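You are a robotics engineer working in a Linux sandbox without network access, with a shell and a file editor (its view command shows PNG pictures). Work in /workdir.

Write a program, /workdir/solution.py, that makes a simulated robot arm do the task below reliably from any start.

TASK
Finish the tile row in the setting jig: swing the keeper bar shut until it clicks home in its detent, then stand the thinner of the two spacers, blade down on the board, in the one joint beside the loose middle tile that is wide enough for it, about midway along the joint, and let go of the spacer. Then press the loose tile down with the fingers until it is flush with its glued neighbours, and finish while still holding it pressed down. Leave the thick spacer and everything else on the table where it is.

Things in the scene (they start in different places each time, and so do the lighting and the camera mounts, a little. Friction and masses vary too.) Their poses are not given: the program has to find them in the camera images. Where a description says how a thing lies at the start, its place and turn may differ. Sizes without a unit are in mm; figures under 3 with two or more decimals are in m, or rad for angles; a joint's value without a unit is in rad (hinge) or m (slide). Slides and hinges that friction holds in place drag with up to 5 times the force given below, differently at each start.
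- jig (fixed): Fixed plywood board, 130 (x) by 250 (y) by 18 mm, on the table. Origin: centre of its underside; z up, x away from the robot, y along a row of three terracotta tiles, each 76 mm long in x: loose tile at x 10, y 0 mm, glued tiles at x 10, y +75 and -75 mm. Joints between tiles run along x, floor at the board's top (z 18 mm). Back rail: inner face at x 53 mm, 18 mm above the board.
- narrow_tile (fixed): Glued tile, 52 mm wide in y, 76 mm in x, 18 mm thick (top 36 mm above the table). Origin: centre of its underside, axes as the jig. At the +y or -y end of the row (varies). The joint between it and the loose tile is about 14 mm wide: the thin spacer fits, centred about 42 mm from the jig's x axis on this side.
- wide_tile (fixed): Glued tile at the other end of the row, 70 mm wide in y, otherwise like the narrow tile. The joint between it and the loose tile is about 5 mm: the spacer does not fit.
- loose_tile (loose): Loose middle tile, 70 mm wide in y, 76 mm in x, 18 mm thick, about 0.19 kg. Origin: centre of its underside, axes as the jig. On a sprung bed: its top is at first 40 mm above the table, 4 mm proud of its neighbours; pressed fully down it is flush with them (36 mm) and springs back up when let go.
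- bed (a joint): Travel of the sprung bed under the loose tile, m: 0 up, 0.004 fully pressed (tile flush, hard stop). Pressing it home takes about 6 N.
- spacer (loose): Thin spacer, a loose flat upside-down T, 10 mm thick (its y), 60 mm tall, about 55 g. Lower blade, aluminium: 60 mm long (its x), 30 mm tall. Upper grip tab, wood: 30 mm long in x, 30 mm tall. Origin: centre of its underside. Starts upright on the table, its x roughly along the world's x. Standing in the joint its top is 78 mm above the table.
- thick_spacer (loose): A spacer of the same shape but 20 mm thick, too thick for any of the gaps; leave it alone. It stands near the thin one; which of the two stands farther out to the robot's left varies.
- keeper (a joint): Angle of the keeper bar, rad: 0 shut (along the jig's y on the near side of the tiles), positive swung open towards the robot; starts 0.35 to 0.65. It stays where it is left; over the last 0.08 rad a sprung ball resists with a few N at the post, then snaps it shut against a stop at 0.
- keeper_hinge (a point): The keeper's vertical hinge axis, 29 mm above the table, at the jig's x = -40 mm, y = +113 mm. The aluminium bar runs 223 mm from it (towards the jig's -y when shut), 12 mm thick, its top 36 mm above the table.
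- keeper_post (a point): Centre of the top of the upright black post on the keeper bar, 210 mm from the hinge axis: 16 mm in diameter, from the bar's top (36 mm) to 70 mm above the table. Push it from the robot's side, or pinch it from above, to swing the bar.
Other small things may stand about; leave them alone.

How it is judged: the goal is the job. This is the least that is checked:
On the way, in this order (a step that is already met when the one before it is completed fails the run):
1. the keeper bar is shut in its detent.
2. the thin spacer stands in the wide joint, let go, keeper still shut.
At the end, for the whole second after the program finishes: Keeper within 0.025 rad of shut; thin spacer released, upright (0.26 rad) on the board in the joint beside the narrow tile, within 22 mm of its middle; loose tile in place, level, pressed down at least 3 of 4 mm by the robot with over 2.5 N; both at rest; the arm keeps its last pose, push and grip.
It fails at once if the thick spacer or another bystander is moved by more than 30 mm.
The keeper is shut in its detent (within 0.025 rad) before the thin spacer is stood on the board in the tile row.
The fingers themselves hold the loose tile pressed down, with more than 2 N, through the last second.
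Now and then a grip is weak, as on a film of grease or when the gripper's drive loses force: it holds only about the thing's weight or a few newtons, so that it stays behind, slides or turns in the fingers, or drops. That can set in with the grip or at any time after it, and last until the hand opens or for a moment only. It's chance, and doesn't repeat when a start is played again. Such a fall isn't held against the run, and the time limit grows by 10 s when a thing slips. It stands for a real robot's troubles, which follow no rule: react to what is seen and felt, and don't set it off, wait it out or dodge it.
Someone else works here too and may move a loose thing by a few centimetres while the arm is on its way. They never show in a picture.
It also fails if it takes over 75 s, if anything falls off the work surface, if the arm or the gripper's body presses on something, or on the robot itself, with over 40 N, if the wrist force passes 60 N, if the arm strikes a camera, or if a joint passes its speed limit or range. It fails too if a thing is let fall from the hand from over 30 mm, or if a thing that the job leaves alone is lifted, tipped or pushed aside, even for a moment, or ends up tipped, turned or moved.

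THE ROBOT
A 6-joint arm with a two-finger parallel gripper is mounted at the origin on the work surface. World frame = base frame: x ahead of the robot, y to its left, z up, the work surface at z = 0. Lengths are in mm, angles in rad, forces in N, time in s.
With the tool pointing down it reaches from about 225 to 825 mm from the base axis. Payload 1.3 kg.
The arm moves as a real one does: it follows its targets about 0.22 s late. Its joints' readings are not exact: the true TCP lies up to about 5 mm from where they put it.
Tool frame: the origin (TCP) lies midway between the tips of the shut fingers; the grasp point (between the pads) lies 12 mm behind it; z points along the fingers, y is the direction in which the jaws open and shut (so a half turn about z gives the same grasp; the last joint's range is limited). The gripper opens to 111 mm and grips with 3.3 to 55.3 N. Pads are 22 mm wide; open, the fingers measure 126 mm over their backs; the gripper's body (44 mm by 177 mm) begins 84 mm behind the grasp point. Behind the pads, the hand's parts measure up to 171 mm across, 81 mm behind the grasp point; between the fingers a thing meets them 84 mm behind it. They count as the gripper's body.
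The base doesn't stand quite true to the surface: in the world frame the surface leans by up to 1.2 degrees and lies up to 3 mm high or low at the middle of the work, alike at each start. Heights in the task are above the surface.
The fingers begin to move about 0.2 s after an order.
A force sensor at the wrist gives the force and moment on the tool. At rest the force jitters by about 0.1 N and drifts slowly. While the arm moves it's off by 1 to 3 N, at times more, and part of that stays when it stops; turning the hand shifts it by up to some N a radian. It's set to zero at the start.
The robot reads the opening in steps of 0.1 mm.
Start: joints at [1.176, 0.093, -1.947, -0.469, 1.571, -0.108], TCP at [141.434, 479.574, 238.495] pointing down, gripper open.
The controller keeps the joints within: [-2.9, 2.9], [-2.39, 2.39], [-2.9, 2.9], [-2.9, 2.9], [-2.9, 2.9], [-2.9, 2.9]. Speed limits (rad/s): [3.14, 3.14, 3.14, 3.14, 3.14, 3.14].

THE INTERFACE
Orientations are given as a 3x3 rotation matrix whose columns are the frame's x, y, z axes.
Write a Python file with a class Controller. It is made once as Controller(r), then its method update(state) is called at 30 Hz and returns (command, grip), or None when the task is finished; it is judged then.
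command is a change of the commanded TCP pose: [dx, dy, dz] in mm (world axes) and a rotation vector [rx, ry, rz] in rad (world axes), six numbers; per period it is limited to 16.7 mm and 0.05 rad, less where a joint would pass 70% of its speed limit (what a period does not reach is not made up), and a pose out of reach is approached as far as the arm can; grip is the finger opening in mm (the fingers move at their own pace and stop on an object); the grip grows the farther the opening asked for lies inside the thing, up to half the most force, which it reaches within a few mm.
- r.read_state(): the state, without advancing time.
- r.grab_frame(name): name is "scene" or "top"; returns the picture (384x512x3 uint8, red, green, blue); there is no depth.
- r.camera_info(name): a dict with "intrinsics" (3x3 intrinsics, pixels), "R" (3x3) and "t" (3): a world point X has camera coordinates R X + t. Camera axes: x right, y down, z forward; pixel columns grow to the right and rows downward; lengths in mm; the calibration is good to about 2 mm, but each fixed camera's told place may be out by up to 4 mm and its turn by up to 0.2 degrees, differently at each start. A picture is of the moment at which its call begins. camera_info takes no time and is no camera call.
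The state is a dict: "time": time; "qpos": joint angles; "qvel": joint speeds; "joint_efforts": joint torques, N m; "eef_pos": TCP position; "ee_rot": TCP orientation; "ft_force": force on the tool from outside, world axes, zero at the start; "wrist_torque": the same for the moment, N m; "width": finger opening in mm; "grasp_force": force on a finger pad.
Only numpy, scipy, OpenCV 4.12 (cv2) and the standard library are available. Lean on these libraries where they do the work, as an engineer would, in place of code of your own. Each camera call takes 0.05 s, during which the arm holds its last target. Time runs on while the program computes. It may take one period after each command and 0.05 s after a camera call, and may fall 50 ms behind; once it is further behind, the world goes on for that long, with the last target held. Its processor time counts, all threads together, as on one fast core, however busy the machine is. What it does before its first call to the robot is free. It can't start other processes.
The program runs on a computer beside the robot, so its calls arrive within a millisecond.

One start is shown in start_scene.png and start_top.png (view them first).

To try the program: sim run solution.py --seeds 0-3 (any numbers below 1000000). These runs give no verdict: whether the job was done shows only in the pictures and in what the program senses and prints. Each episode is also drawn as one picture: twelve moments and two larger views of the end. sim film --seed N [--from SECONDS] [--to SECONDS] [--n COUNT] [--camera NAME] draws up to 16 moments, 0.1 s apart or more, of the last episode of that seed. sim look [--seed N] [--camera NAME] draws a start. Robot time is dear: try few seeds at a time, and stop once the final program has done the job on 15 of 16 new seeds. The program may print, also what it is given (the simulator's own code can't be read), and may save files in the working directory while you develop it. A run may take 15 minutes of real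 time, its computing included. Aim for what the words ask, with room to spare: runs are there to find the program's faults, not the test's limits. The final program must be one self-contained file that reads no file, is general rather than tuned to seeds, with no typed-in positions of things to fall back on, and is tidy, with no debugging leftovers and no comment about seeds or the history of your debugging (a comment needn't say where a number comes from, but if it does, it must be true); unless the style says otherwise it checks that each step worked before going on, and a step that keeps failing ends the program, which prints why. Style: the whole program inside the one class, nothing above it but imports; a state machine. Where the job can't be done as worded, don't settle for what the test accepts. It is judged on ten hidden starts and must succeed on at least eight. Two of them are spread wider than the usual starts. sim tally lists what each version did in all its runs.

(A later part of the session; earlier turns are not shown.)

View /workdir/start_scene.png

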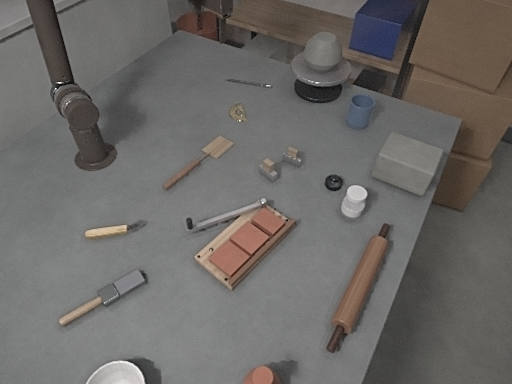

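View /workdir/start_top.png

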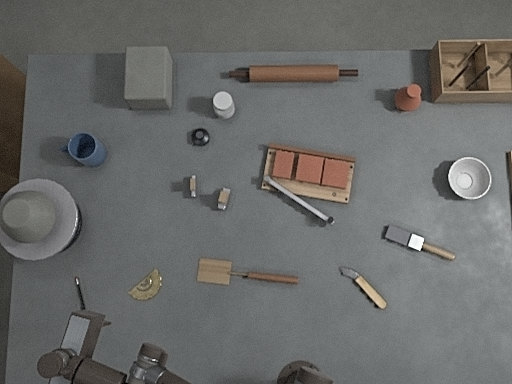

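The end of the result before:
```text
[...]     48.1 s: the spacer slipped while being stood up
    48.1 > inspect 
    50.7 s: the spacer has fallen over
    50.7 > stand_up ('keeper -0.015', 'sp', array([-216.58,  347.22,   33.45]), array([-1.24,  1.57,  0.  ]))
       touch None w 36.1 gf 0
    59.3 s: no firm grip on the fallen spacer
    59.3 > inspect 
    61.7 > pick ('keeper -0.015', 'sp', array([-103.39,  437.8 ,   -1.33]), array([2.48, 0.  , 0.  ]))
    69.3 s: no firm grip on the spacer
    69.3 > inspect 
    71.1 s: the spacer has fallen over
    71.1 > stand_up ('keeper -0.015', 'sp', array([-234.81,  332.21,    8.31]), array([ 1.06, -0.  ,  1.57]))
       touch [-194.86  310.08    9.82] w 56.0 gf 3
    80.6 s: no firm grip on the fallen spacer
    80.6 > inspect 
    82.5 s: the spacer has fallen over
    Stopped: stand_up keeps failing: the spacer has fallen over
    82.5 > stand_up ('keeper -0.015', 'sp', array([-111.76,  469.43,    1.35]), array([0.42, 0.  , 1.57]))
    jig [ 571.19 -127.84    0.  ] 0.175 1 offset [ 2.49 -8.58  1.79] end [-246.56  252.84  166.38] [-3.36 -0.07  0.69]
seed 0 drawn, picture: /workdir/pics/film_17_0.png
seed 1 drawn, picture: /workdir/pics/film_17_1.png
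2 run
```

```bash
cd /workdir; cat > show.py <<'E'
import pickle,sys,numpy as np,cv2
L,P,S=pickle.load(open(sys.argv[1],'rb'))
M=np.linalg.inv(np.array([[0.3, 0.59, 0.11], [1, 0, -1], [1, -2, 1]]))
def im(p,c):
    k=S['cams'][c]; u=k['intrinsics']@(k['R']@(S['jig']+(0,int(sys.argv[2]),0))+k['t']); u=u[:2]/u[2]
    a=np.clip(p[c]@M.T,0,255).astype(np.uint8)[:,:,::-1].copy()
    z=3 if int(sys.argv[2]) else 5
    return cv2.resize(cv2.getRectSubPix(a,(840//z,540//z),tuple(u.round())),None,fx=z,fy=z,interpolation=cv2.INTER_CUBIC)
print(len(P))
cv2.imwrite('v.png',np.vstack([np.hstack([im(P[int(i)],c) for c in('top','scene')]) for i in sys.argv[3:]]))
E
ls logs; python3 show.py logs/1_571.pkl 150 1 3 4
```

View /workdir/v.png

View /workdir/pics/film_17_1.png

```text
1_571.pkl
exp.pkl
9
```

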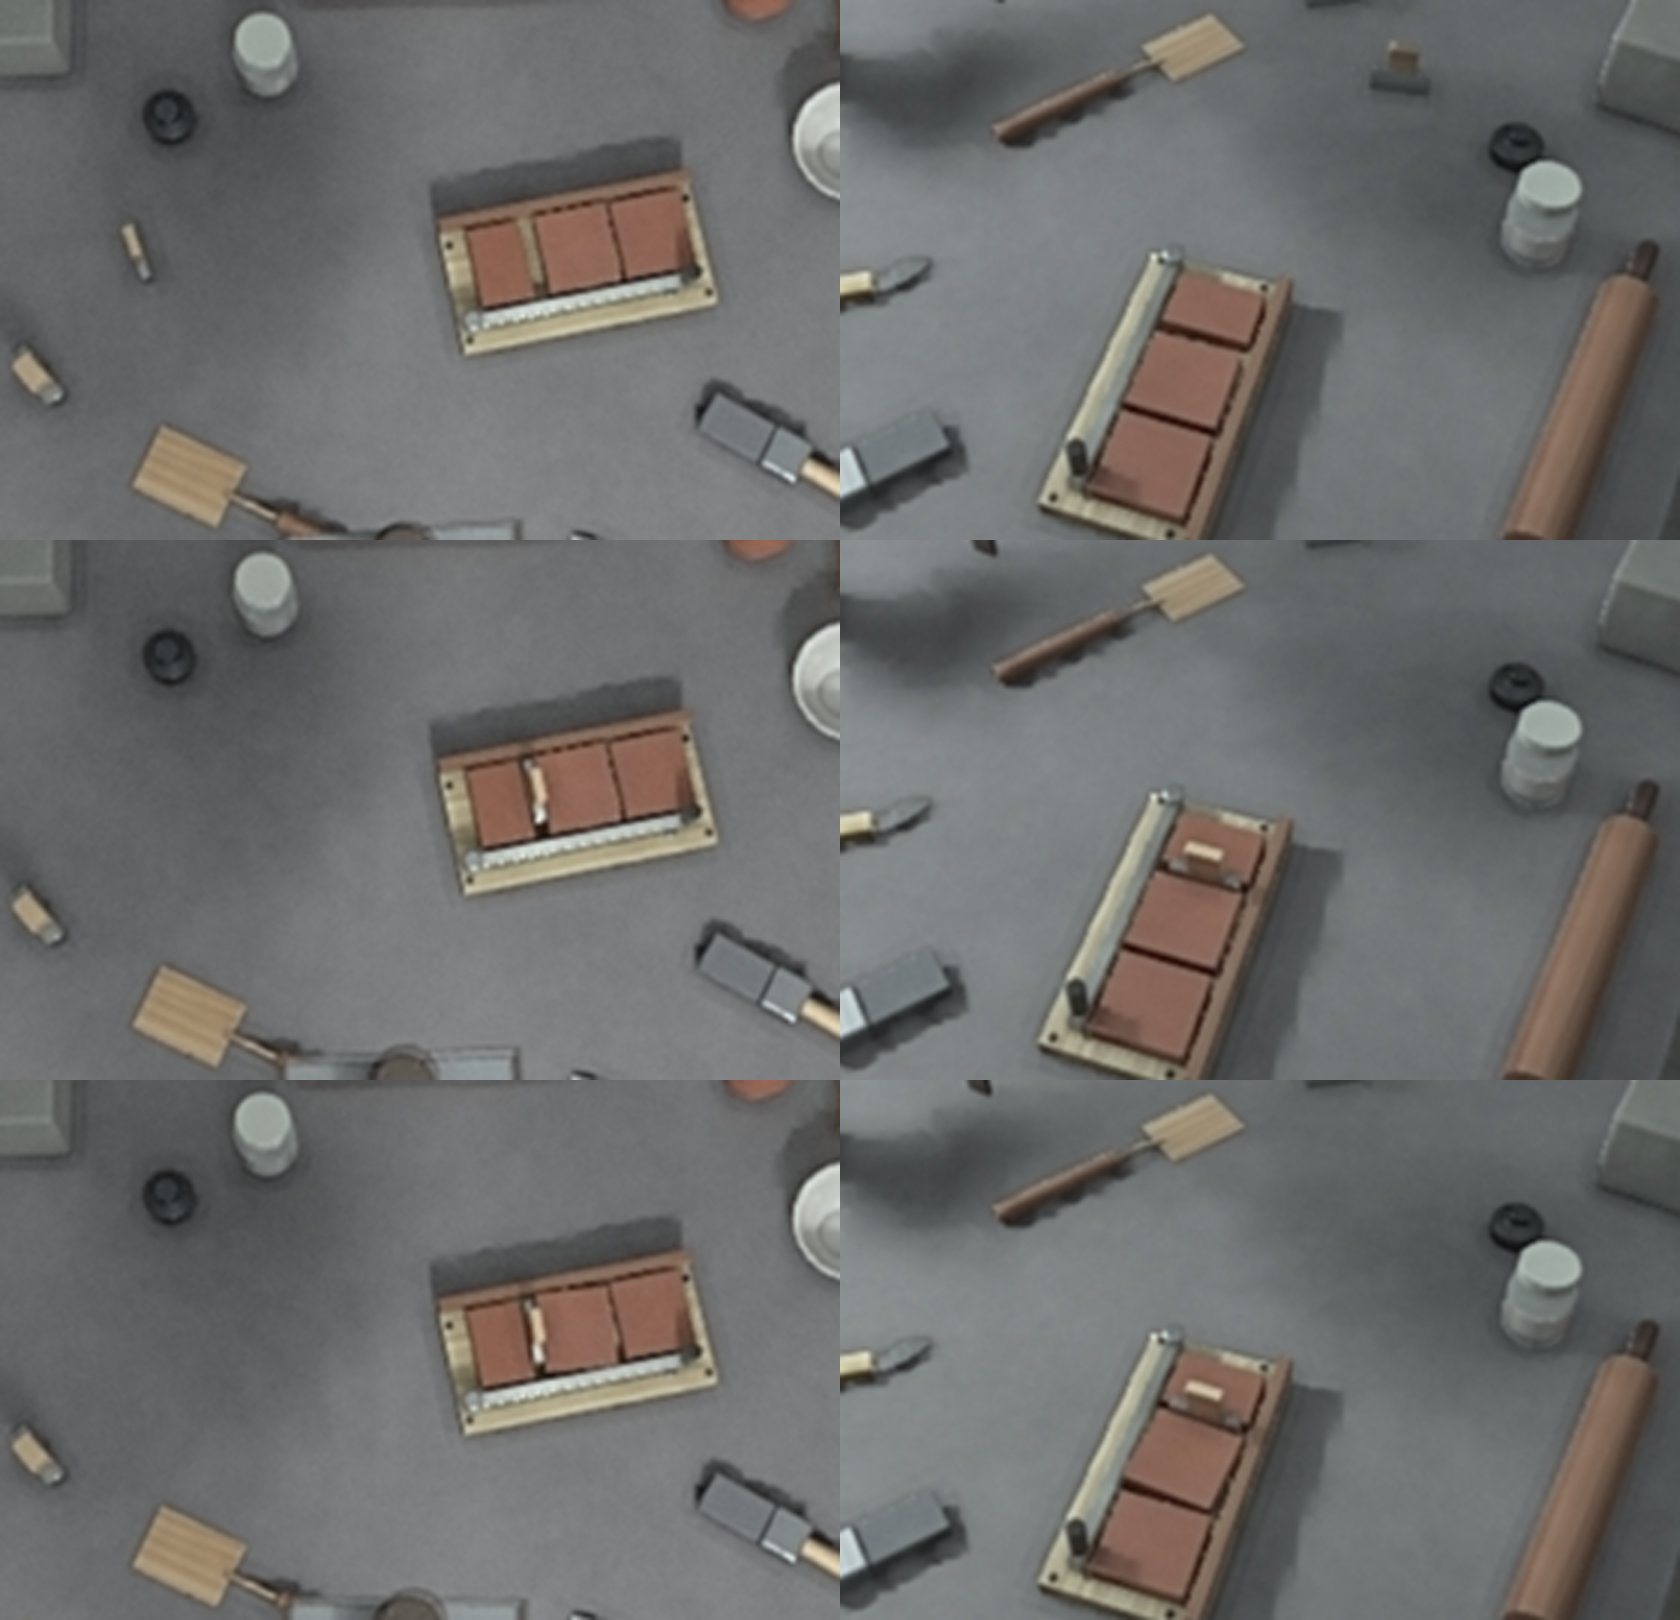

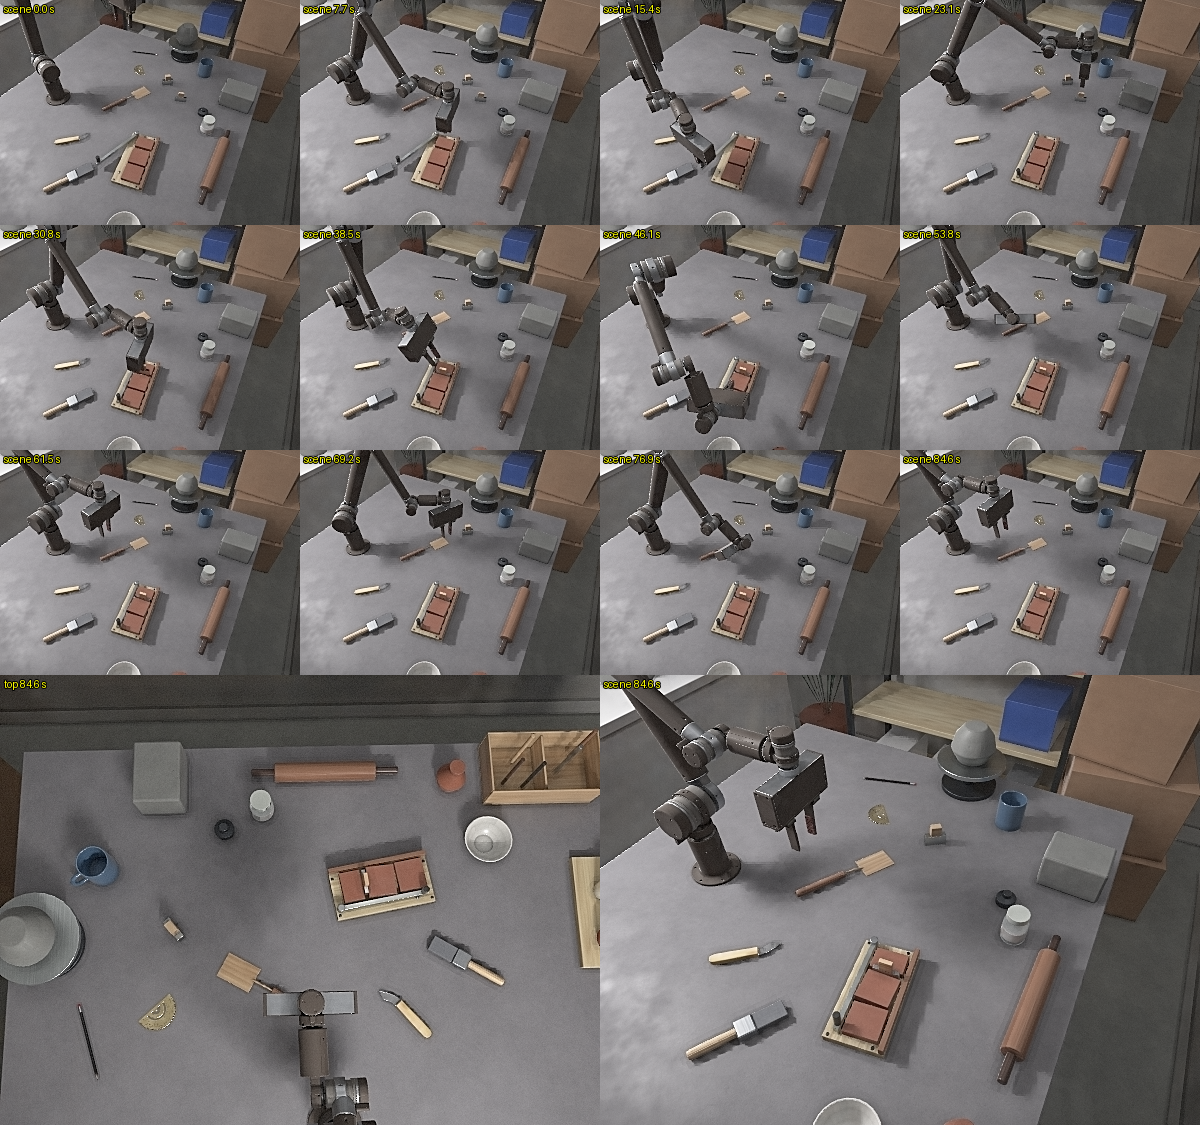

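```bash
cd /workdir; sim film --seed 0 --from 23 --to 35 --n 12; cat > pl.py <<'E'
import pickle,sys,numpy as np
from scipy.spatial.transform import Rotation as Ro
np.set_printoptions(suppress=True,precision=1,linewidth=200,floatmode='fixed')
L,P,S=pickle.load(open(sys.argv[1],'rb')); a,b,n=map(float,sys.argv[2:5])
R=Ro.from_euler('z',S['jig_yaw']).as_matrix()
for i,s in enumerate(L):
    if a<=s['time']<=b and i%int(n)==0: print('%.2f'%s['time'],s['tag'][:4],(s['eef_pos']-S['jig']-S['offset'])@R,(s['eef_pos']-s['cmd'])@R,s['ft_force']@R,Ro.from_matrix(s['ee_rot']@s['cmd_rot'].T).as_rotvec()*100,'%.1f %.0f'%(s['width'],s['grasp_force']))
E
python3 pl.py logs/1_571.pkl 0 35 6
```

```text
picture: /workdir/pics/part_0_0.png
0.00  [-318.7  676.9  232.0] [-0.6 -5.1 -4.7] [0.0 0.0 0.0] [-1.7  0.3 -0.3] 111.2 0
0.96 prob [-318.7  676.9  232.1] [-4.0  1.0 -3.5] [ 0.1  0.3 -0.2] [-1.7  0.3  0.8] 111.2 0
1.16 prob [-318.2  675.3  234.5] [-15.9  22.1   3.3] [-0.8  0.3 -0.6] [-0.1  0.9  4.4] 86.1 0
1.36 prob [-303.7  652.7  230.8] [-22.5  38.1   6.9] [0.4 0.3 0.5] [-0.1  0.3  7.3] 54.4 0
1.56 prob [-282.1  615.2  223.9] [-29.3  52.6   9.9] [-0.8  0.7  0.1] [0.1 0.4 9.8] 22.6 0
1.76 prob [-253.3  564.7  214.5] [-34.7  64.5  12.3] [-1.8  0.1 -0.1] [ 0.2  0.3 12.0] 0.9 0
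1.96 prob [-218.9  503.8  203.0] [-38.2  72.9  13.9] [-0.9  0.3 -0.4] [ 0.2  0.2 13.4] 0.4 0
2.16 prob [-180.9  436.0  192.5] [-39.5  77.1  17.1] [-0.1  0.8 -0.6] [ 0.4 -0.4 14.1] 0.4 0
2.36 prob [-141.7  364.4  180.0] [-39.0  76.2  18.0] [-1.4  0.3  1.4] [-0.0 -0.9 14.0] 0.4 0
2.56 prob [-107.4  292.7  163.6] [-40.3  69.6  14.0] [-1.7  1.2 -1.4] [-0.9  0.0 12.9] 0.4 0
2.76 prob [-72.7 224.5 151.7] [-36.1  57.3  12.7] [-3.5 -1.0  2.4] [-0.9  0.2 10.4] 0.4 0
2.96 prob [-43.1 168.8 141.3] [-30.3  44.8  10.5] [-4.4 -0.2  0.0] [-0.8  0.3  8.3] 0.4 0
3.16 prob [-19.7 124.4 133.4] [-22.2  28.7   8.0] [-2.2 -0.8 -0.0] [-0.9  0.1  5.5] 0.4 0
3.36 prob [ -3.2  95.8 127.9] [-12.1  11.6   4.7] [-4.2  0.2 -0.4] [-0.7 -0.0  2.3] 0.4 0
3.56 prob [  5.9  85.5 124.4] [-3.1  1.7  7.0] [-3.2  0.4 -0.5] [-0.3 -0.0  0.4] 0.4 0
3.76 prob [ 10.7  83.5 115.7] [ 1.7 -0.3 33.7] [-2.6  0.6 -0.2] [-0.2 -0.4  0.1] 0.4 0
3.96 prob [12.4 82.9 85.6] [ 3.4 -1.0 30.8] [-4.0  0.6 -1.8] [-0.2 -0.5  0.1] 0.4 0
4.16 prob [11.5 83.3 62.0] [ 2.5 -0.6  7.8] [-2.9  0.5  0.0] [-0.1 -0.2  0.1] 0.4 0
4.36 prob [10.4 83.8 56.2] [ 1.3 -0.1  2.0] [-3.1  0.5  0.2] [-0.1 -0.2  0.1] 0.4 0
4.56 prob [ 9.5 83.6 54.9] [ 0.5 -0.3  1.1] [-3.2  0.4 -0.1] [-0.0 -0.1 -0.0] 0.4 0
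4.76 prob [ 9.2 83.6 53.6] [ 0.2 -0.2  2.7] [-3.1  0.2  0.0] [-0.0 -0.1 -0.0] 0.4 0
4.96 prob [ 9.1 83.7 51.0] [ 0.0 -0.1  2.9] [-3.6  0.0  0.1] [ 0.0 -0.0 -0.0] 0.4 0
5.16 prob [ 9.0 83.8 48.2] [-0.0 -0.1  2.9] [-3.2  0.2  0.3] [ 0.0  0.0 -0.0] 0.4 0
5.36 prob [ 9.0 83.7 45.5] [-0.0 -0.1  2.9] [-3.2  0.2  0.2] [ 0.0 -0.0 -0.0] 0.4 0
5.56 prob [ 9.0 83.8 42.7] [-0.0 -0.1  2.9] [-2.7  0.3  0.3] [ 0.0 -0.0 -0.0] 0.4 0
5.76 prob [ 9.0 83.7 39.9] [ 0.0 -0.1  2.9] [-3.4  0.6  0.1] [ 0.0 -0.0 -0.0] 0.4 0
5.96 prob [ 9.0 83.8 37.1] [-0.0 -0.1  2.9] [-3.6  0.5 -0.1] [ 0.0  0.0 -0.0] 0.4 0
6.16 prob [10.0 83.5 36.0] [ 1.0 -0.4 -0.0] [-12.5   4.5  19.7] [-0.1 -0.4 -0.4] 0.4 13
6.36 prob [10.5 83.3 36.1] [  1.5  -0.6 -11.9] [-4.4  1.3  7.7] [-0.1 -0.5 -0.6] 0.4 4
6.56 prob [ 5.9 85.2 39.6] [ -3.2   1.3 -10.4] [-2.8  0.9  0.2] [0.3 1.1 0.1] 0.4 0
6.76 prob [ 6.9 84.6 46.2] [-2.1 -4.8 -3.8] [-3.1  0.2  0.3] [0.1 0.6 0.0] 0.4 0
6.96 prob [ 9.6 90.2 50.2] [  0.6 -29.7   0.2] [-4.2  0.7  0.2] [-0.0 -0.0 -0.5] 0.4 0
7.16 prob [ 10.5 117.3  50.9] [  1.4 -16.9   0.9] [-3.6  2.0 -0.2] [ 0.1 -0.1 -0.0] 0.4 0
7.36 prob [ 11.3 139.3  50.4] [2.3 5.1 0.9] [-3.5  3.2  0.4] [ 1.4 -0.2  1.0] 0.4 0
7.56 prob [  9.1 130.9  50.2] [ 0.1 -3.2  7.2] [-3.6 -0.2 -0.3] [ 0.0 -0.3 -0.5] 0.4 0
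7.76 prob [ 10.2 132.2  47.1] [ 1.2 -2.0 13.6] [-3.2 -0.6  1.3] [-0.2 -0.8 -0.2] 0.4 0
7.96 prob [  9.0 132.2  35.8] [-0.0 -2.0  7.7] [-2.5  0.7  0.3] [-0.3 -0.2 -0.2] 0.4 0
8.16 prob [  8.9 133.4  29.6] [-0.2 -0.8  1.6] [-2.8  0.4 -0.0] [-0.2 -0.0 -0.1] 0.4 0
8.36 prob [  9.1 133.9  28.3] [0.0 0.2 0.3] [-3.2  0.2  0.1] [-0.1 -0.0  0.0] 0.4 0
8.56 prob [  9.0 134.1  28.0] [ 0.0  3.2 -0.0] [-3.3  0.4  0.1] [-0.1  0.0  0.0] 0.4 0
8.76 prob [  8.8 133.5  27.6] [-0.2  5.4 -0.4] [-2.9  0.4  0.1] [0.1 0.1 0.3] 0.4 0
8.96 prob [  7.9 129.6  27.2] [-1.1  4.3 -0.8] [-3.5  0.6 -0.1] [-0.0  0.2  0.2] 0.4 0
9.16 prob [  7.6 126.0  27.0] [-1.4  3.5 -1.0] [-3.2  0.3  0.2] [-0.0  0.2  0.0] 0.4 0
9.36 prob [  8.6 122.6  27.7] [-0.5  2.9 -0.3] [-3.4  0.4  0.0] [-0.0  0.0 -0.0] 0.4 0
9.56 prob [  8.9 119.8  27.9] [-0.1  2.9 -0.1] [-2.9  0.7  0.2] [ 0.0  0.0 -0.0] 0.4 0
9.76 prob [  9.0 117.0  28.0] [-0.0  2.9 -0.0] [-3.2  0.5  0.4] [ 0.0  0.0 -0.0] 0.4 0
9.96 prob [  9.0 114.3  28.0] [-0.0  2.9  0.0] [-3.5  0.5 -0.2] [ 0.0 -0.0  0.0] 0.4 0
10.16 prob [  9.0 111.4  28.0] [ 0.0  2.9 -0.0] [-3.2  0.3  0.3] [ 0.0  0.0 -0.0] 0.4 0
10.36 prob [  9.1 108.6  28.0] [0.0 2.9 0.0] [-2.9  0.3  0.1] [ 0.0 -0.0  0.0] 0.4 0
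10.56 prob [  9.7 108.4  27.9] [ 0.7  5.5 -0.1] [-3.7  1.1  0.2] [ 1.1 -0.1 -0.0] 0.4 0
10.76 prob [ 10.6 108.6  28.1] [1.5 8.5 0.1] [-3.1  1.3 -0.3] [ 0.4 -0.1  0.4] 0.4 0
10.96 prob [ 10.7 108.3  28.1] [ 1.2 -2.0  0.1] [-4.7  6.1  3.6] [ 1.4 -0.2  0.5] 0.4 3
11.16 prob [ 10.7 108.3  28.1] [-0.0 -8.0 -0.0] [-2.3  1.4 -0.5] [-0.1  0.0 -0.2] 0.4 1
11.36 prob [ 11.2 109.8  28.3] [ 0.5 -6.5  0.2] [-2.9  0.5  0.1] [-0.6 -0.0 -0.6] 0.4 0
11.56 shut [  9.9 110.8  27.3] [ -0.8  -5.5 -10.2] [-3.1  0.2  0.1] [-0.2  0.2 -0.8] 0.4 0
11.76 shut [  8.0 115.7  36.8] [ -2.7  -0.6 -37.1] [-2.5  0.0 -0.2] [ 0.3  0.8 -0.3] 0.4 0
11.96 shut [  7.5 116.8  67.7] [ -3.2   0.5 -31.7] [-2.3 -0.2  0.8] [ 0.2  0.8 -0.1] 0.4 0
12.16 shut [  7.8 115.3  90.7] [-1.7  0.1 -9.3] [-3.0  0.3 -0.2] [-0.5  0.7 -0.8] 0.4 0
12.36 shut [  8.3 115.9  98.2] [15.6 16.6 -1.8] [-2.9  0.3 -0.5] [-0.0  0.1 -8.5] 0.4 0
12.56 shut [ -4.3 106.5 101.1] [36.3 38.7  1.1] [-2.0  0.3  0.6] [  1.0  -0.2 -17.4] 0.4 0
12.76 shut [-34.8  75.2 101.6] [47.7 47.3  1.6] [-3.3 -0.5  2.1] [  1.0  -0.3 -23.7] 0.4 0
12.96 shut [-74.5  35.0 101.8] [49.3 46.2  1.8] [-0.5  0.8  1.6] [  0.7  -0.4 -24.0] 0.4 0
13.16 shut [-116.7   -8.4  102.0] [38.1 32.1  2.0] [-1.4  0.8  0.6] [ -0.2  -0.2 -18.7] 0.4 0
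13.36 shut [-147.8  -37.9  102.0] [20.5 15.5  2.0] [-0.4 -0.6 -0.0] [-0.4 -0.1 -9.0] 0.4 0
13.56 shut [-162.2  -50.8  102.0] [6.5 2.9 2.6] [-0.2 -0.3  0.5] [-0.4 -0.1 -0.6] 0.4 0
13.76 shut [-165.4  -54.0  101.1] [ 3.2 -0.3 25.1] [0.2 0.2 1.1] [-0.7 -0.8  0.6] 0.4 0
13.96 shut [-166.7  -54.6   79.8] [ 2.0 -0.9 27.2] [-0.1  0.9  0.6] [-0.6 -0.7  0.6] 0.4 0
14.16 shut [-167.3  -54.4   60.5] [ 1.3 -0.6  8.5] [0.4 0.3 0.6] [-0.4 -0.4  0.6] 0.4 0
14.36 shut [-168.0  -54.1   54.4] [ 0.7 -0.4  2.4] [-0.4  0.1  0.2] [-0.2 -0.2  0.3] 0.4 0
14.56 shut [-168.4  -53.9   52.7] [ 0.2 -0.2  0.7] [-0.1  0.4 -0.2] [-0.1 -0.1  0.1] 0.4 0
14.76 shut [-168.6  -53.7   50.6] [-11.3   8.1  -1.4] [-0.1  0.7 -0.3] [ 0.2  0.3 -0.0] 0.4 0
14.96 shut [-159.5  -62.3   51.2] [-14.1   6.9  -0.8] [-0.6 -0.6 -0.3] [ 0.1  0.1 -4.8] 0.4 0
15.16 shut [-147.3  -69.6   51.5] [-14.3   6.2  -0.5] [-0.5  0.2 -0.1] [-0.0  0.2 -6.8] 0.4 0
15.36 shut [-134.0  -75.8   51.8] [-13.8   5.7  -0.2] [ 0.2 -0.6  0.0] [-0.0  0.1 -7.0] 0.4 0
15.56 shut [-120.9  -81.2   51.9] [-13.8   5.1  -0.1] [-0.2 -0.1  0.1] [-0.0  0.0 -7.0] 0.4 0
15.76 shut [-107.7  -86.0   51.9] [-14.0   4.3  -0.1] [ 0.3  1.1 -0.9] [-0.0  0.0 -7.0] 0.4 0
15.96 shut [-94.2 -90.0  51.9] [-14.3   3.3  -0.1] [0.2 0.1 0.7] [-0.0  0.0 -7.0] 0.4 0
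16.16 shut [-80.6 -93.1  51.9] [-10.9   1.9  -0.1] [0.3 1.3 0.3] [ 0.0  0.0 -5.3] 0.4 0
16.36 shut [-71.4 -94.7  51.9] [-4.9  0.8 -0.1] [-0.7  1.1  1.1] [-0.0  0.1 -2.3] 0.4 1
16.56 shut [-67.4 -95.3  51.9] [-4.0  0.5 -0.1] [-1.1  1.6  1.0] [-0.0  0.1 -1.7] 0.4 1
16.76 shut [-63.5 -95.7  51.9] [-3.3  0.4 -0.1] [-0.3  1.2  0.9] [ 0.0 -0.0 -1.6] 0.4 1
16.96 shut [-60.0 -96.1  52.0] [-3.1  0.3  0.0] [0.6 0.7 0.6] [ 0.0 -0.1 -1.6] 0.4 0
17.16 shut [-56.6 -96.0  52.0] [-2.8  0.6  0.0] [1.4 1.5 0.2] [ 0.1 -0.1 -0.5] 0.4 0
17.36 shut [-55.5 -96.2  51.7] [-4.9  0.6 -0.3] [-5.5  4.5  5.5] [-0.0  0.4 -0.1] 0.4 3
17.56 shut [-55.2 -96.3  51.5] [-6.7  0.5 -0.5] [-13.6   9.3  13.0] [-0.3  1.0  0.1] 0.4 8
17.76 shut [-55.2 -96.4  51.4] [ 9.8  0.0 -0.2] [-15.7  10.4  15.1] [-0.3  1.2  0.2] 0.4 9
17.96 shut [-59.4 -94.6  48.0] [ 7.8  1.7 -3.5] [ 1.3  1.5 -0.8] [0.5 0.4 0.5] 0.4 0
18.16 insp [-65.0 -95.2  50.3] [  2.3   1.1 -15.9] [ 1.3  1.1 -0.4] [0.2 0.2 0.3] 0.4 0
18.36 insp [-69.0 -93.9  66.1] [ -1.7   2.4 -38.5] [ 1.0  1.1 -0.6] [0.4 0.6 0.1] 0.4 0
18.56 insp [-68.7 -94.5  99.3] [ -1.5   1.9 -25.7] [0.6 0.7 0.5] [0.3 0.3 0.1] 0.4 0
18.76 insp [-68.4 -94.9 118.9] [-0.1 -0.4 -6.3] [1.3 0.9 0.5] [0.2 0.2 1.0] 0.4 0
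18.96 insp [-68.7 -94.8 125.5] [  7.6 -14.8  -1.6] [ 1.6  0.6 -0.4] [-0.1 -0.2  6.5] 0.4 0
19.16 insp [-77.2 -82.1 128.7] [ 14.4 -30.0  -1.9] [-0.1 -0.6 -0.6] [-0.1 -0.1 13.0] 0.4 0
19.36 insp [-91.5 -55.4 132.8] [ 21.3 -41.9  -2.7] [ 1.0 -0.2 -0.7] [-0.1 -0.2 19.1] 0.4 0
19.56 insp [-111.6  -17.5  138.2] [ 26.7 -50.2  -3.1] [ 0.7 -0.5 -0.8] [-0.2 -0.2 23.3] 0.4 0
19.76 insp [-135.9   28.3  144.6] [ 29.8 -54.3  -3.1] [ 0.6 -1.4  0.9] [-0.2 -0.3 25.2] 0.4 0
19.96 insp [-161.2   77.2  152.3] [ 31.5 -54.5  -1.6] [-1.1  0.1  0.6] [-0.5 -0.9 24.6] 0.4 0
20.16 insp [-187.6  126.3  158.6] [ 29.4 -49.5  -0.9] [-2.8  0.8  1.4] [-0.4 -1.0 22.4] 0.4 0
20.36 insp [-211.6  170.5  164.1] [ 24.9 -40.6   0.2] [-3.0  0.4  0.5] [-0.3 -1.1 18.1] 0.4 0
20.56 insp [-231.1  206.0  168.4] [ 18.3 -28.7   1.5] [-3.5  0.2 -0.0] [-0.2 -1.2 12.1] 0.4 0
20.76 insp [-244.5  231.1  171.2] [ 10.3 -13.4   3.0] [-3.9  0.3 -0.5] [-0.0 -1.3  5.4] 0.4 0
21.31 pick [-254.2  243.6  169.5] [-10.3  -6.5   2.7] [-3.8  0.8  0.2] [-0.5 -0.4 -1.3] 0.4 0
21.51 pick [-244.8  250.9  163.8] [-41.0 -18.6   1.9] [-4.8  0.5 -1.2] [-0.4  0.7 -3.8] 20.3 0
21.71 pick [-206.2  268.4  160.4] [-64.9 -31.5   6.3] [-4.3  0.3  1.7] [-0.5  0.7 -6.1] 41.3 0
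21.91 pick [-145.9  295.5  154.4] [-78.0 -40.2   9.3] [-5.5 -0.5  0.3] [-0.5  0.7 -7.6] 42.0 0
22.11 pick [-73.2 327.2 146.1] [-76.5 -43.0   9.8] [-1.9  1.6 -0.4] [-0.4  0.4 -8.3] 42.0 0
22.31 pick [ -3.1 361.3 136.8] [-62.5 -36.2   7.5] [-1.6 -0.4 -0.5] [-0.2  0.4 -7.1] 42.0 0
22.51 pick [ 52.0 388.4 128.6] [-38.2 -24.1   3.1] [-2.9 -1.0  0.6] [-0.2  0.5 -4.7] 42.0 0
22.71 pick [ 82.6 403.7 123.6] [-11.5 -10.7  -1.4] [-2.7 -0.3 -0.0] [-0.2  0.5 -2.1] 42.0 0
22.91 pick [ 91.9 409.4 123.8] [-2.2 -5.0  4.3] [-2.2  0.2  0.2] [-0.3  0.2 -0.9] 42.0 0
23.11 pick [ 95.0 413.4 117.2] [ 0.8 -1.1 26.5] [-3.5  0.4 -0.9] [-0.1 -0.1 -0.2] 42.0 0
23.31 pick [ 95.1 414.5  93.8] [ 1.0  0.0 12.5] [-2.9  0.1 -0.1] [-0.1  0.0 -0.0] 42.0 0
23.51 pick [ 94.7 414.6  83.7] [0.5 0.2 2.5] [-2.5  0.0 -0.1] [ 0.0 -0.1  0.0] 42.0 0
23.81 pick [ 94.4 414.6  81.6] [0.3 0.2 3.0] [-2.6 -0.1  0.1] [ 0.0 -0.1  0.0] 42.0 0
24.01 pick [ 94.3 414.6  78.3] [0.1 0.1 7.3] [-2.5  0.7  0.1] [ 0.0 -0.1  0.0] 42.0 0
24.21 pick [ 94.2 414.6  70.8] [ 0.0  0.1 10.6] [-2.9 -0.1  0.6] [ 0.0 -0.0  0.0] 42.0 0
24.41 pick [ 94.1 414.6  60.3] [-0.0  0.1 12.0] [-2.6  0.3 -0.3] [-0.0  0.0  0.0] 42.0 0
24.61 pick [ 94.1 414.5  48.9] [-0.0  0.1 10.9] [-2.5  0.2 -0.0] [-0.0  0.0  0.0] 42.0 0
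24.81 pick [ 94.1 414.5  38.8] [-0.1  0.1  7.6] [-2.3  0.3 -0.1] [-0.0  0.0  0.0] 42.0 0
25.01 pick [ 94.1 414.5  32.1] [-0.1  0.1  2.8] [-2.3 -0.3 -0.1] [-0.0  0.0  0.0] 42.0 0
25.21 pick [ 94.2 414.5  29.8] [0.0 0.1 0.6] [-2.6  0.1  0.3] [ 0.0 -0.0  0.0] 42.0 0
25.41 pick [ 94.2 414.6  29.5] [0.0 0.1 0.2] [-2.6  0.2  0.1] [ 0.0 -0.0  0.0] 32.0 0
25.61 pick [ 94.1 414.6  29.3] [-0.0  0.1  0.1] [-2.6  0.3  0.2] [ 0.0 -0.0  0.0] 20.1 0
25.81 pick [ 94.2 414.6  29.3] [0.0 0.2 0.1] [-2.7  0.4  0.1] [0.1 0.0 0.1] 9.8 28
26.01 inse [ 94.1 414.6  29.3] [-0.0  0.2 -0.2] [-2.6  0.4  0.1] [ 0.0 -0.0  0.1] 9.8 28
26.21 inse [ 94.1 414.6  29.3] [ -0.0   0.2 -11.5] [-2.4  0.3  0.1] [ 0.0 -0.0  0.1] 9.8 28
26.41 inse [ 89.7 413.8  33.5] [ -4.4  -0.7 -31.7] [-3.6 -0.3 -2.0] [-0.6  1.5  0.1] 9.8 28
26.61 inse [ 91.9 414.2  61.2] [ -2.2  -0.3 -32.6] [-2.5  0.6 -1.5] [-0.2  0.7  0.1] 9.8 28
26.81 inse [ 92.9 414.3  89.9] [ -1.2  -0.1 -26.5] [-3.1 -0.1 -0.4] [-0.1  0.3  0.1] 9.8 28
27.01 inse [ 93.7 414.5 112.8] [ -0.4   0.0 -12.2] [-2.5  0.2  0.1] [-0.0  0.1  0.1] 9.8 28
27.21 inse [ 93.5 414.5 122.5] [ 1.4  9.1 -2.5] [-2.6 -0.1 -0.6] [-0.0  0.1  0.5] 9.8 28
27.41 inse [ 92.3 411.3 127.7] [ 6.2 32.4  2.7] [-2.4  0.6  0.1] [ 0.8 -0.2  2.0] 9.8 28
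27.61 inse [ 86.2 380.5 125.8] [ 9.4 42.8  0.8] [-2.1  1.1  0.4] [ 0.0 -0.1  2.1] 9.8 28
27.81 inse [ 77.7 337.2 125.6] [12.6 51.5  0.6] [-4.6 -0.2 -0.0] [-0.1 -0.1  2.2] 9.8 28
28.01 inse [ 66.6 287.0 125.9] [14.5 58.8  0.9] [-2.1 -0.4 -0.1] [ 0.3 -0.0  2.4] 9.8 28
28.21 inse [ 54.1 230.1 126.0] [15.0 59.5  1.0] [-3.2  1.2 -0.4] [ 0.3 -0.1  2.4] 9.8 28
28.41 inse [ 40.9 170.1 126.1] [13.5 51.3  1.1] [-3.4 -0.4 -1.4] [ 0.2 -0.1  1.6] 9.8 28
28.61 inse [ 28.4 117.7 126.1] [10.4 40.1  1.1] [-3.2 -0.2 -0.3] [ 0.2 -0.2  1.0] 9.8 28
28.81 inse [ 17.3  74.7 126.1] [ 5.3 23.6  1.1] [-2.3  1.0 -0.4] [-0.7  0.0  0.3] 9.8 28
29.01 inse [ 10.3  51.4 126.1] [0.3 9.4 1.1] [-2.3  0.5 -0.2] [-0.4 -0.1 -0.1] 9.8 28
29.21 inse [  9.8  43.5 128.0] [-0.2  1.5  3.0] [-3.4  0.6 -0.7] [-0.3 -0.6 -0.1] 9.8 28
29.41 inse [  9.9  42.8 126.1] [-0.1  0.8  3.0] [-3.2  0.7 -0.5] [-0.1 -0.2  0.1] 9.8 28
29.61 inse [ 10.2  42.5 122.7] [0.2 0.5 8.7] [-2.8  0.3 -0.6] [0.0 0.1 0.1] 9.8 28
29.81 inse [ 12.8  40.9 116.4] [ 2.8 -1.1 15.7] [-3.3  0.4 -0.5] [-0.2 -0.6  0.0] 9.8 28
30.01 inse [ 11.0  41.6 101.9] [ 1.0 -0.4 13.6] [-2.5  0.5 -0.3] [-0.0 -0.1  0.0] 9.8 28
30.21 inse [10.2 41.9 89.5] [ 0.2 -0.1  8.0] [-3.1  0.8 -1.1] [ 0.0  0.0 -0.0] 9.8 28
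30.41 inse [10.0 42.0 82.8] [ 0.0 -0.0  1.8] [-2.7  0.7 -0.7] [ 0.0  0.0 -0.0] 9.8 28
30.61 inse [10.1 41.9 81.4] [ 0.1 -0.1  0.9] [-2.9  0.7 -0.3] [-0.0 -0.0 -0.0] 9.8 28
30.81 inse [10.1 41.9 80.4] [ 0.1 -0.1  2.7] [-3.2  0.2 -0.1] [-0.0 -0.0 -0.0] 9.8 28
31.01 inse [10.0 42.0 77.8] [ 0.0 -0.0  2.9] [-3.1  0.2 -0.7] [ 0.0 -0.0 -0.0] 9.8 28
31.21 inse [10.0 42.0 75.0] [0.0 0.0 2.9] [-3.2  0.7 -0.6] [ 0.0 -0.0 -0.0] 9.8 28
31.41 inse [10.0 42.0 72.2] [ 0.0 -0.0  2.9] [-3.2  0.1 -0.1] [ 0.0 -0.0 -0.0] 9.8 28
31.61 inse [10.0 42.0 69.4] [-0.0  0.0  2.9] [-3.4  0.2 -0.6] [ 0.0  0.0 -0.0] 9.8 28
31.81 inse [10.0 42.0 66.6] [0.0 0.0 2.9] [-3.6  0.4 -0.7] [ 0.0  0.0 -0.0] 9.8 28
32.01 inse [10.0 42.0 63.8] [-0.0 -0.0  2.9] [-3.5  0.4 -0.5] [ 0.0  0.0 -0.0] 9.8 28
32.21 inse [10.0 42.0 61.0] [ 0.0 -0.0  2.9] [-3.6  0.3 -0.5] [ 0.0  0.0 -0.0] 9.8 28
32.41 inse [10.0 42.0 58.3] [ 0.0 -0.0  2.9] [-3.2  0.8 -0.5] [ 0.0 -0.0 -0.0] 9.8 28
32.61 inse [10.0 42.0 55.5] [-0.0 -0.0  2.9] [-3.4  0.2 -0.5] [ 0.0  0.0 -0.0] 9.8 28
32.81 inse [10.0 42.0 52.6] [-0.0 -0.0  2.9] [-3.1  0.6 -0.3] [ 0.0  0.0 -0.0] 9.8 28
33.01 inse [11.5 41.3 52.0] [ 1.5 -0.7  0.0] [-4.6  1.2  5.3] [-0.2 -0.6 -0.0] 9.8 28
33.21 inse [11.5 41.2 52.0] [ 1.5 -0.8 -0.0] [-3.4  0.4  4.7] [-0.2 -0.5  0.0] 9.8 28
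33.41 inse [11.3 41.3 52.0] [ 1.3 -0.7 -0.0] [-2.2 -0.2  5.7] [-0.1 -0.4  0.0] 9.8 28
33.61 inse [11.3 41.4 51.9] [ 1.3 -0.6 -0.0] [-2.2 -0.2  5.7] [-0.1 -0.4  0.0] 9.8 28
33.81 inse [ 8.3 43.1 49.2] [-1.7  1.1 -2.8] [-2.4  0.4  1.0] [0.3 0.6 0.0] 18.0 0
34.01 inse [ 7.1 43.3 47.8] [-2.9  1.3 -4.1] [-3.4 -0.1 -1.0] [0.3 1.0 0.0] 29.9 0
34.21 insp [ 7.5 43.1 48.5] [ -2.5   1.1 -13.0] [-3.4  0.0 -0.1] [ 0.2  0.9 -0.0] 35.9 0
34.41 insp [ 5.4 44.1 59.9] [ -4.6   2.1 -38.6] [-3.9  0.8 -1.7] [0.4 1.3 0.0] 36.1 0
34.61 insp [ 7.1 43.3 93.3] [ -2.9   1.3 -31.1] [-3.5  0.4  0.4] [ 0.2  0.8 -0.0] 36.1 0
34.81 insp [  8.0  42.9 116.8] [-0.2 -0.5 -8.5] [-3.4  0.3  0.2] [0.1 0.4 0.1] 36.1 0
```

View /workdir/pics/part_0_0.png

```bash
cd /workdir; python3 -c "
import pickle,numpy as np
from scipy.spatial.transform import Rotation as Ro
from scipy.optimize import least_squares
np.set_printoptions(suppress=True,precision=2,linewidth=200)
L,P,S=pickle.load(open('logs/1_571.pkl','rb'))
for s in L:
  if 36<s['time']<62 and int(s['time']*30)%20==0: print('%.1f'%s['time'],s['qpos'],s['ee_rot'][:,2],s['eef_pos'],s['eef_pos']-s['cmd'],s['ft_force'])
A=[];b=[]
for s in L[::5]:
    q=s['qpos']; e=np.array([np.cos(q[0]),np.sin(q[0]),0]); Z=np.array([0,0,1.]); t=np.cross(Z,e)
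    d=lambda a:np.sin(a)*e+np.cos(a)*Z
    A.append(np.column_stack([Z,t,d(q[1]),d(q[1]-q[2]),d(q[1]-q[2]+q[3]),d(q[1]-q[2]+q[3]+np.pi/2),s['ee_rot'][:,2]])); b.append(s['eef_pos'])
A=np.vstack(A);b=np.hstack(b);x=np.linalg.lstsq(A,b)[0];print(x,abs(A@x-b).max())
"
```

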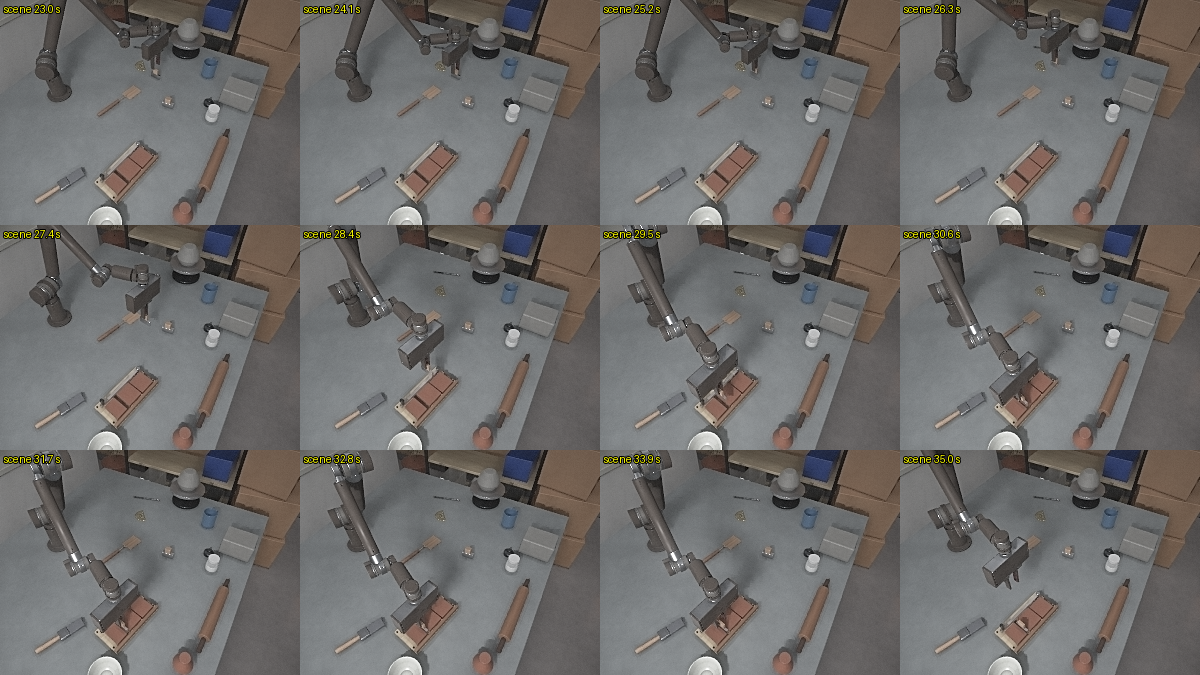

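```text
36.0 [-0.01 -0.3  -2.52 -0.66  1.57 -0.03] [ 0.01  0.   -1.  ] [307.12  50.24 171.89] [27.12 -9.76  1.89] [-5.33  0.36 -0.13]
37.4 [-0.07 -0.23 -2.57 -0.85  1.6  -0.1 ] [ 0.09  0.02 -1.  ] [330.28  36.23 162.74] [-62.93  40.47  10.59] [-4.01  1.54 -0.34]
38.0 [-0.33  0.4  -2.33 -1.52  1.76 -0.42] [ 0.4   0.06 -0.91] [525.65 -82.18 129.95] [-28.33  13.29   3.16] [-4.27  0.1  -0.97]
38.7 [-0.35  0.57 -2.27 -1.69  1.79 -0.45] [ 0.45  0.06 -0.89] [556.83 -97.29  95.43] [ 2.84 -1.82 21.97] [-3.83  0.38 -1.31]
39.4 [-0.35  0.63 -2.28 -1.76  1.79 -0.45] [ 0.45  0.06 -0.89] [554.18 -96.12  73.75] [ 0.2  -0.65  2.15] [-4.17 -0.07 -0.88]
40.0 [-0.35  0.66 -2.28 -1.78  1.79 -0.45] [ 0.45  0.06 -0.89] [553.88 -95.99  65.15] [-0.11 -0.52  2.89] [-4.2  -0.42 -1.51]
40.7 [-0.35  0.69 -2.28 -1.81  1.79 -0.45] [ 0.45  0.07 -0.89] [553.67 -95.25  55.62] [-0.32  0.22  2.69] [-4.04 -0.49 -1.05]
41.4 [-0.35  0.72 -2.28 -1.84  1.79 -0.45] [ 0.45  0.07 -0.89] [553.27 -95.05  46.54] [-0.71  0.42  2.95] [-4.93  0.23  1.53]
42.0 [-0.35  0.72 -2.28 -1.84  1.79 -0.45] [ 0.44  0.07 -0.89] [553.36 -95.07  45.03] [ 0.06 -0.01 -1.73] [-5.81  0.15  2.18]
42.7 [-0.35  0.72 -2.28 -1.84  1.78 -0.47] [ 0.45  0.06 -0.89] [553.67 -95.97  46.86] [ 0.38 -0.9   0.11] [-3.77 -0.85  0.32]
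43.4 [-0.35  0.71 -2.28 -1.83  1.79 -0.46] [ 0.44  0.06 -0.89] [552.67 -95.06  47.42] [ -0.63   0.01 -19.34] [-4.26 -0.65 -1.8 ]
44.0 [-0.35  0.48 -2.27 -1.59  1.79 -0.45] [ 0.44  0.07 -0.9 ] [551.18 -94.02 122.64] [-2.58  2.23 -4.16] [-4.33 -0.23 -0.64]
44.7 [-0.38  0.42 -2.11 -1.17  1.8  -0.29] [ 0.27  0.14 -0.95] [ 559.37 -107.76  124.07] [-4.51 14.42 -2.73] [-4.96 -0.02 -2.17]
45.4 [-0.48  0.53 -1.62 -0.28  1.94  0.05] [-0.08  0.45 -0.89] [ 576.41 -148.94  129.57] [-4.74 17.52  2.78] [-4.51  0.51 -0.26]
46.0 [-0.59  0.82 -1.09  0.45  2.14  0.31] [-0.19  0.78 -0.59] [ 591.63 -188.98  130.17] [-2.81 11.53  3.37] [-3.92  0.33 -0.09]
46.7 [-0.64  0.94 -0.91  0.68  2.23  0.4 ] [-0.16  0.88 -0.45] [ 597.11 -205.1   121.08] [ 0.46  1.05 21.47] [-4.56  1.28  0.  ]
47.4 [-0.64  0.97 -0.94  0.63  2.23  0.4 ] [-0.16  0.88 -0.45] [ 596.77 -206.29   97.6 ] [ 0.12 -0.13  0.33] [-4.26  0.84  0.66]
48.0 [-0.64  0.97 -0.94  0.63  2.23  0.4 ] [-0.16  0.88 -0.45] [ 596.61 -206.2    97.26] [-0.03 -0.04 -0.02] [-3.99  0.88  0.53]
48.7 [-0.64  0.95 -0.9   0.69  2.23  0.4 ] [-0.16  0.88 -0.45] [ 596.47 -205.95  121.04] [ 1.59 -1.28 -6.  ] [-3.86  0.53  0.21]
49.4 [-0.59  0.71 -1.27  0.41  2.1   0.3 ] [-0.24  0.77 -0.59] [ 544.67 -165.11  136.58] [ 41.24 -37.3   -2.93] [-3.86  1.21 -0.12]
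50.0 [-0.36  0.11 -2.08 -0.24  1.81  0.07] [-0.25  0.34 -0.91] [401.23 -40.01 159.44] [ 48.81 -39.14  -0.67] [-3.78  0.84  0.7 ]
50.7 [-0.02 -0.35 -2.52 -0.58  1.6   0.01] [-0.02  0.03 -1.  ] [291.23  54.02 173.27] [11.23 -5.98  3.27] [-3.23  0.66 -0.45]
52.0 [-0.05 -0.17 -2.4  -0.39  1.8   0.35] [-0.25  0.24 -0.94] [295.65  90.17 150.36] [-10.46 -12.76   7.55] [-4.06 -0.15  0.7 ]
52.0 [-0.05 -0.15 -2.39 -0.38  1.82  0.37] [-0.27  0.26 -0.93] [296.93  92.31 148.98] [-10.47 -12.76   7.53] [-5.1   0.5   1.16]
52.7 [-0.16  0.06 -2.32 -0.26  2.13  0.69] [-0.35  0.59 -0.73] [318.1  122.49 128.04] [-3.38 -5.72  1.24] [-3.73 -0.06  0.96]
54.0 [-0.17  0.27 -2.4  -0.54  2.17  0.72] [-0.34  0.63 -0.7 ] [321.74 127.99  59.18] [ 0.27 -0.21  2.67] [-3.71  1.02  0.91]
54.0 [-0.17  0.27 -2.4  -0.54  2.17  0.72] [-0.34  0.63 -0.7 ] [321.71 128.    58.79] [ 0.24 -0.21  2.74] [-4.01  0.89  0.87]
54.7 [-0.17  0.3  -2.41 -0.57  2.17  0.72] [-0.34  0.63 -0.7 ] [321.56 128.03  50.11] [ 0.09 -0.18  2.93] [-3.93  0.95  0.72]
56.0 [-0.17  0.37 -2.43 -0.65  2.17  0.72] [-0.34  0.63 -0.7 ] [321.56 128.07  31.45] [ 0.09 -0.14  2.94] [-3.73  1.17  0.96]
56.0 [-0.17  0.37 -2.43 -0.66  2.17  0.72] [-0.34  0.63 -0.7 ] [321.56 128.06  30.98] [ 0.09 -0.14  2.94] [-4.01  1.17  1.02]
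56.7 [-0.17  0.39 -2.43 -0.68  2.17  0.72] [-0.35  0.63 -0.7 ] [321.32 128.33  25.31] [-0.16  0.12  0.07] [-3.75  0.92  0.72]
58.0 [-0.17  0.39 -2.43 -0.68  2.17  0.72] [-0.34  0.63 -0.7 ] [321.55 128.43  25.41] [0.08 0.23 0.17] [-4.    1.69  3.19]
58.0 [-0.17  0.39 -2.43 -0.68  2.17  0.72] [-0.34  0.63 -0.7 ] [321.56 128.43  25.4 ] [0.09 0.22 0.16] [-4.02  1.65  3.3 ]
58.7 [-0.17  0.39 -2.43 -0.68  2.17  0.72] [-0.35  0.63 -0.7 ] [321.54 128.4   25.38] [0.07 0.19 0.14] [-4.09  1.75  3.24]
60.0 [-0.17  0.16 -2.36 -0.36  2.16  0.72] [-0.36  0.63 -0.69] [317.88 128.2   96.45] [ -3.6   -0.01 -30.34] [-3.71  1.21  0.53]
60.0 [-0.17  0.14 -2.35 -0.34  2.16  0.72] [-0.36  0.63 -0.69] [317.97 128.15 101.79] [ -3.51  -0.05 -25.  ] [-4.41  0.71  1.29]
60.7 [-0.15  0.04 -2.32 -0.26  2.09  0.65] [-0.36  0.56 -0.75] [315.42 120.59 130.65] [ 4.32  9.44 -6.95] [-4.5   2.16  0.69]
[206.05  53.7  410.59 337.32 158.19  -0.   223.85] 5.115907697472721e-13
```

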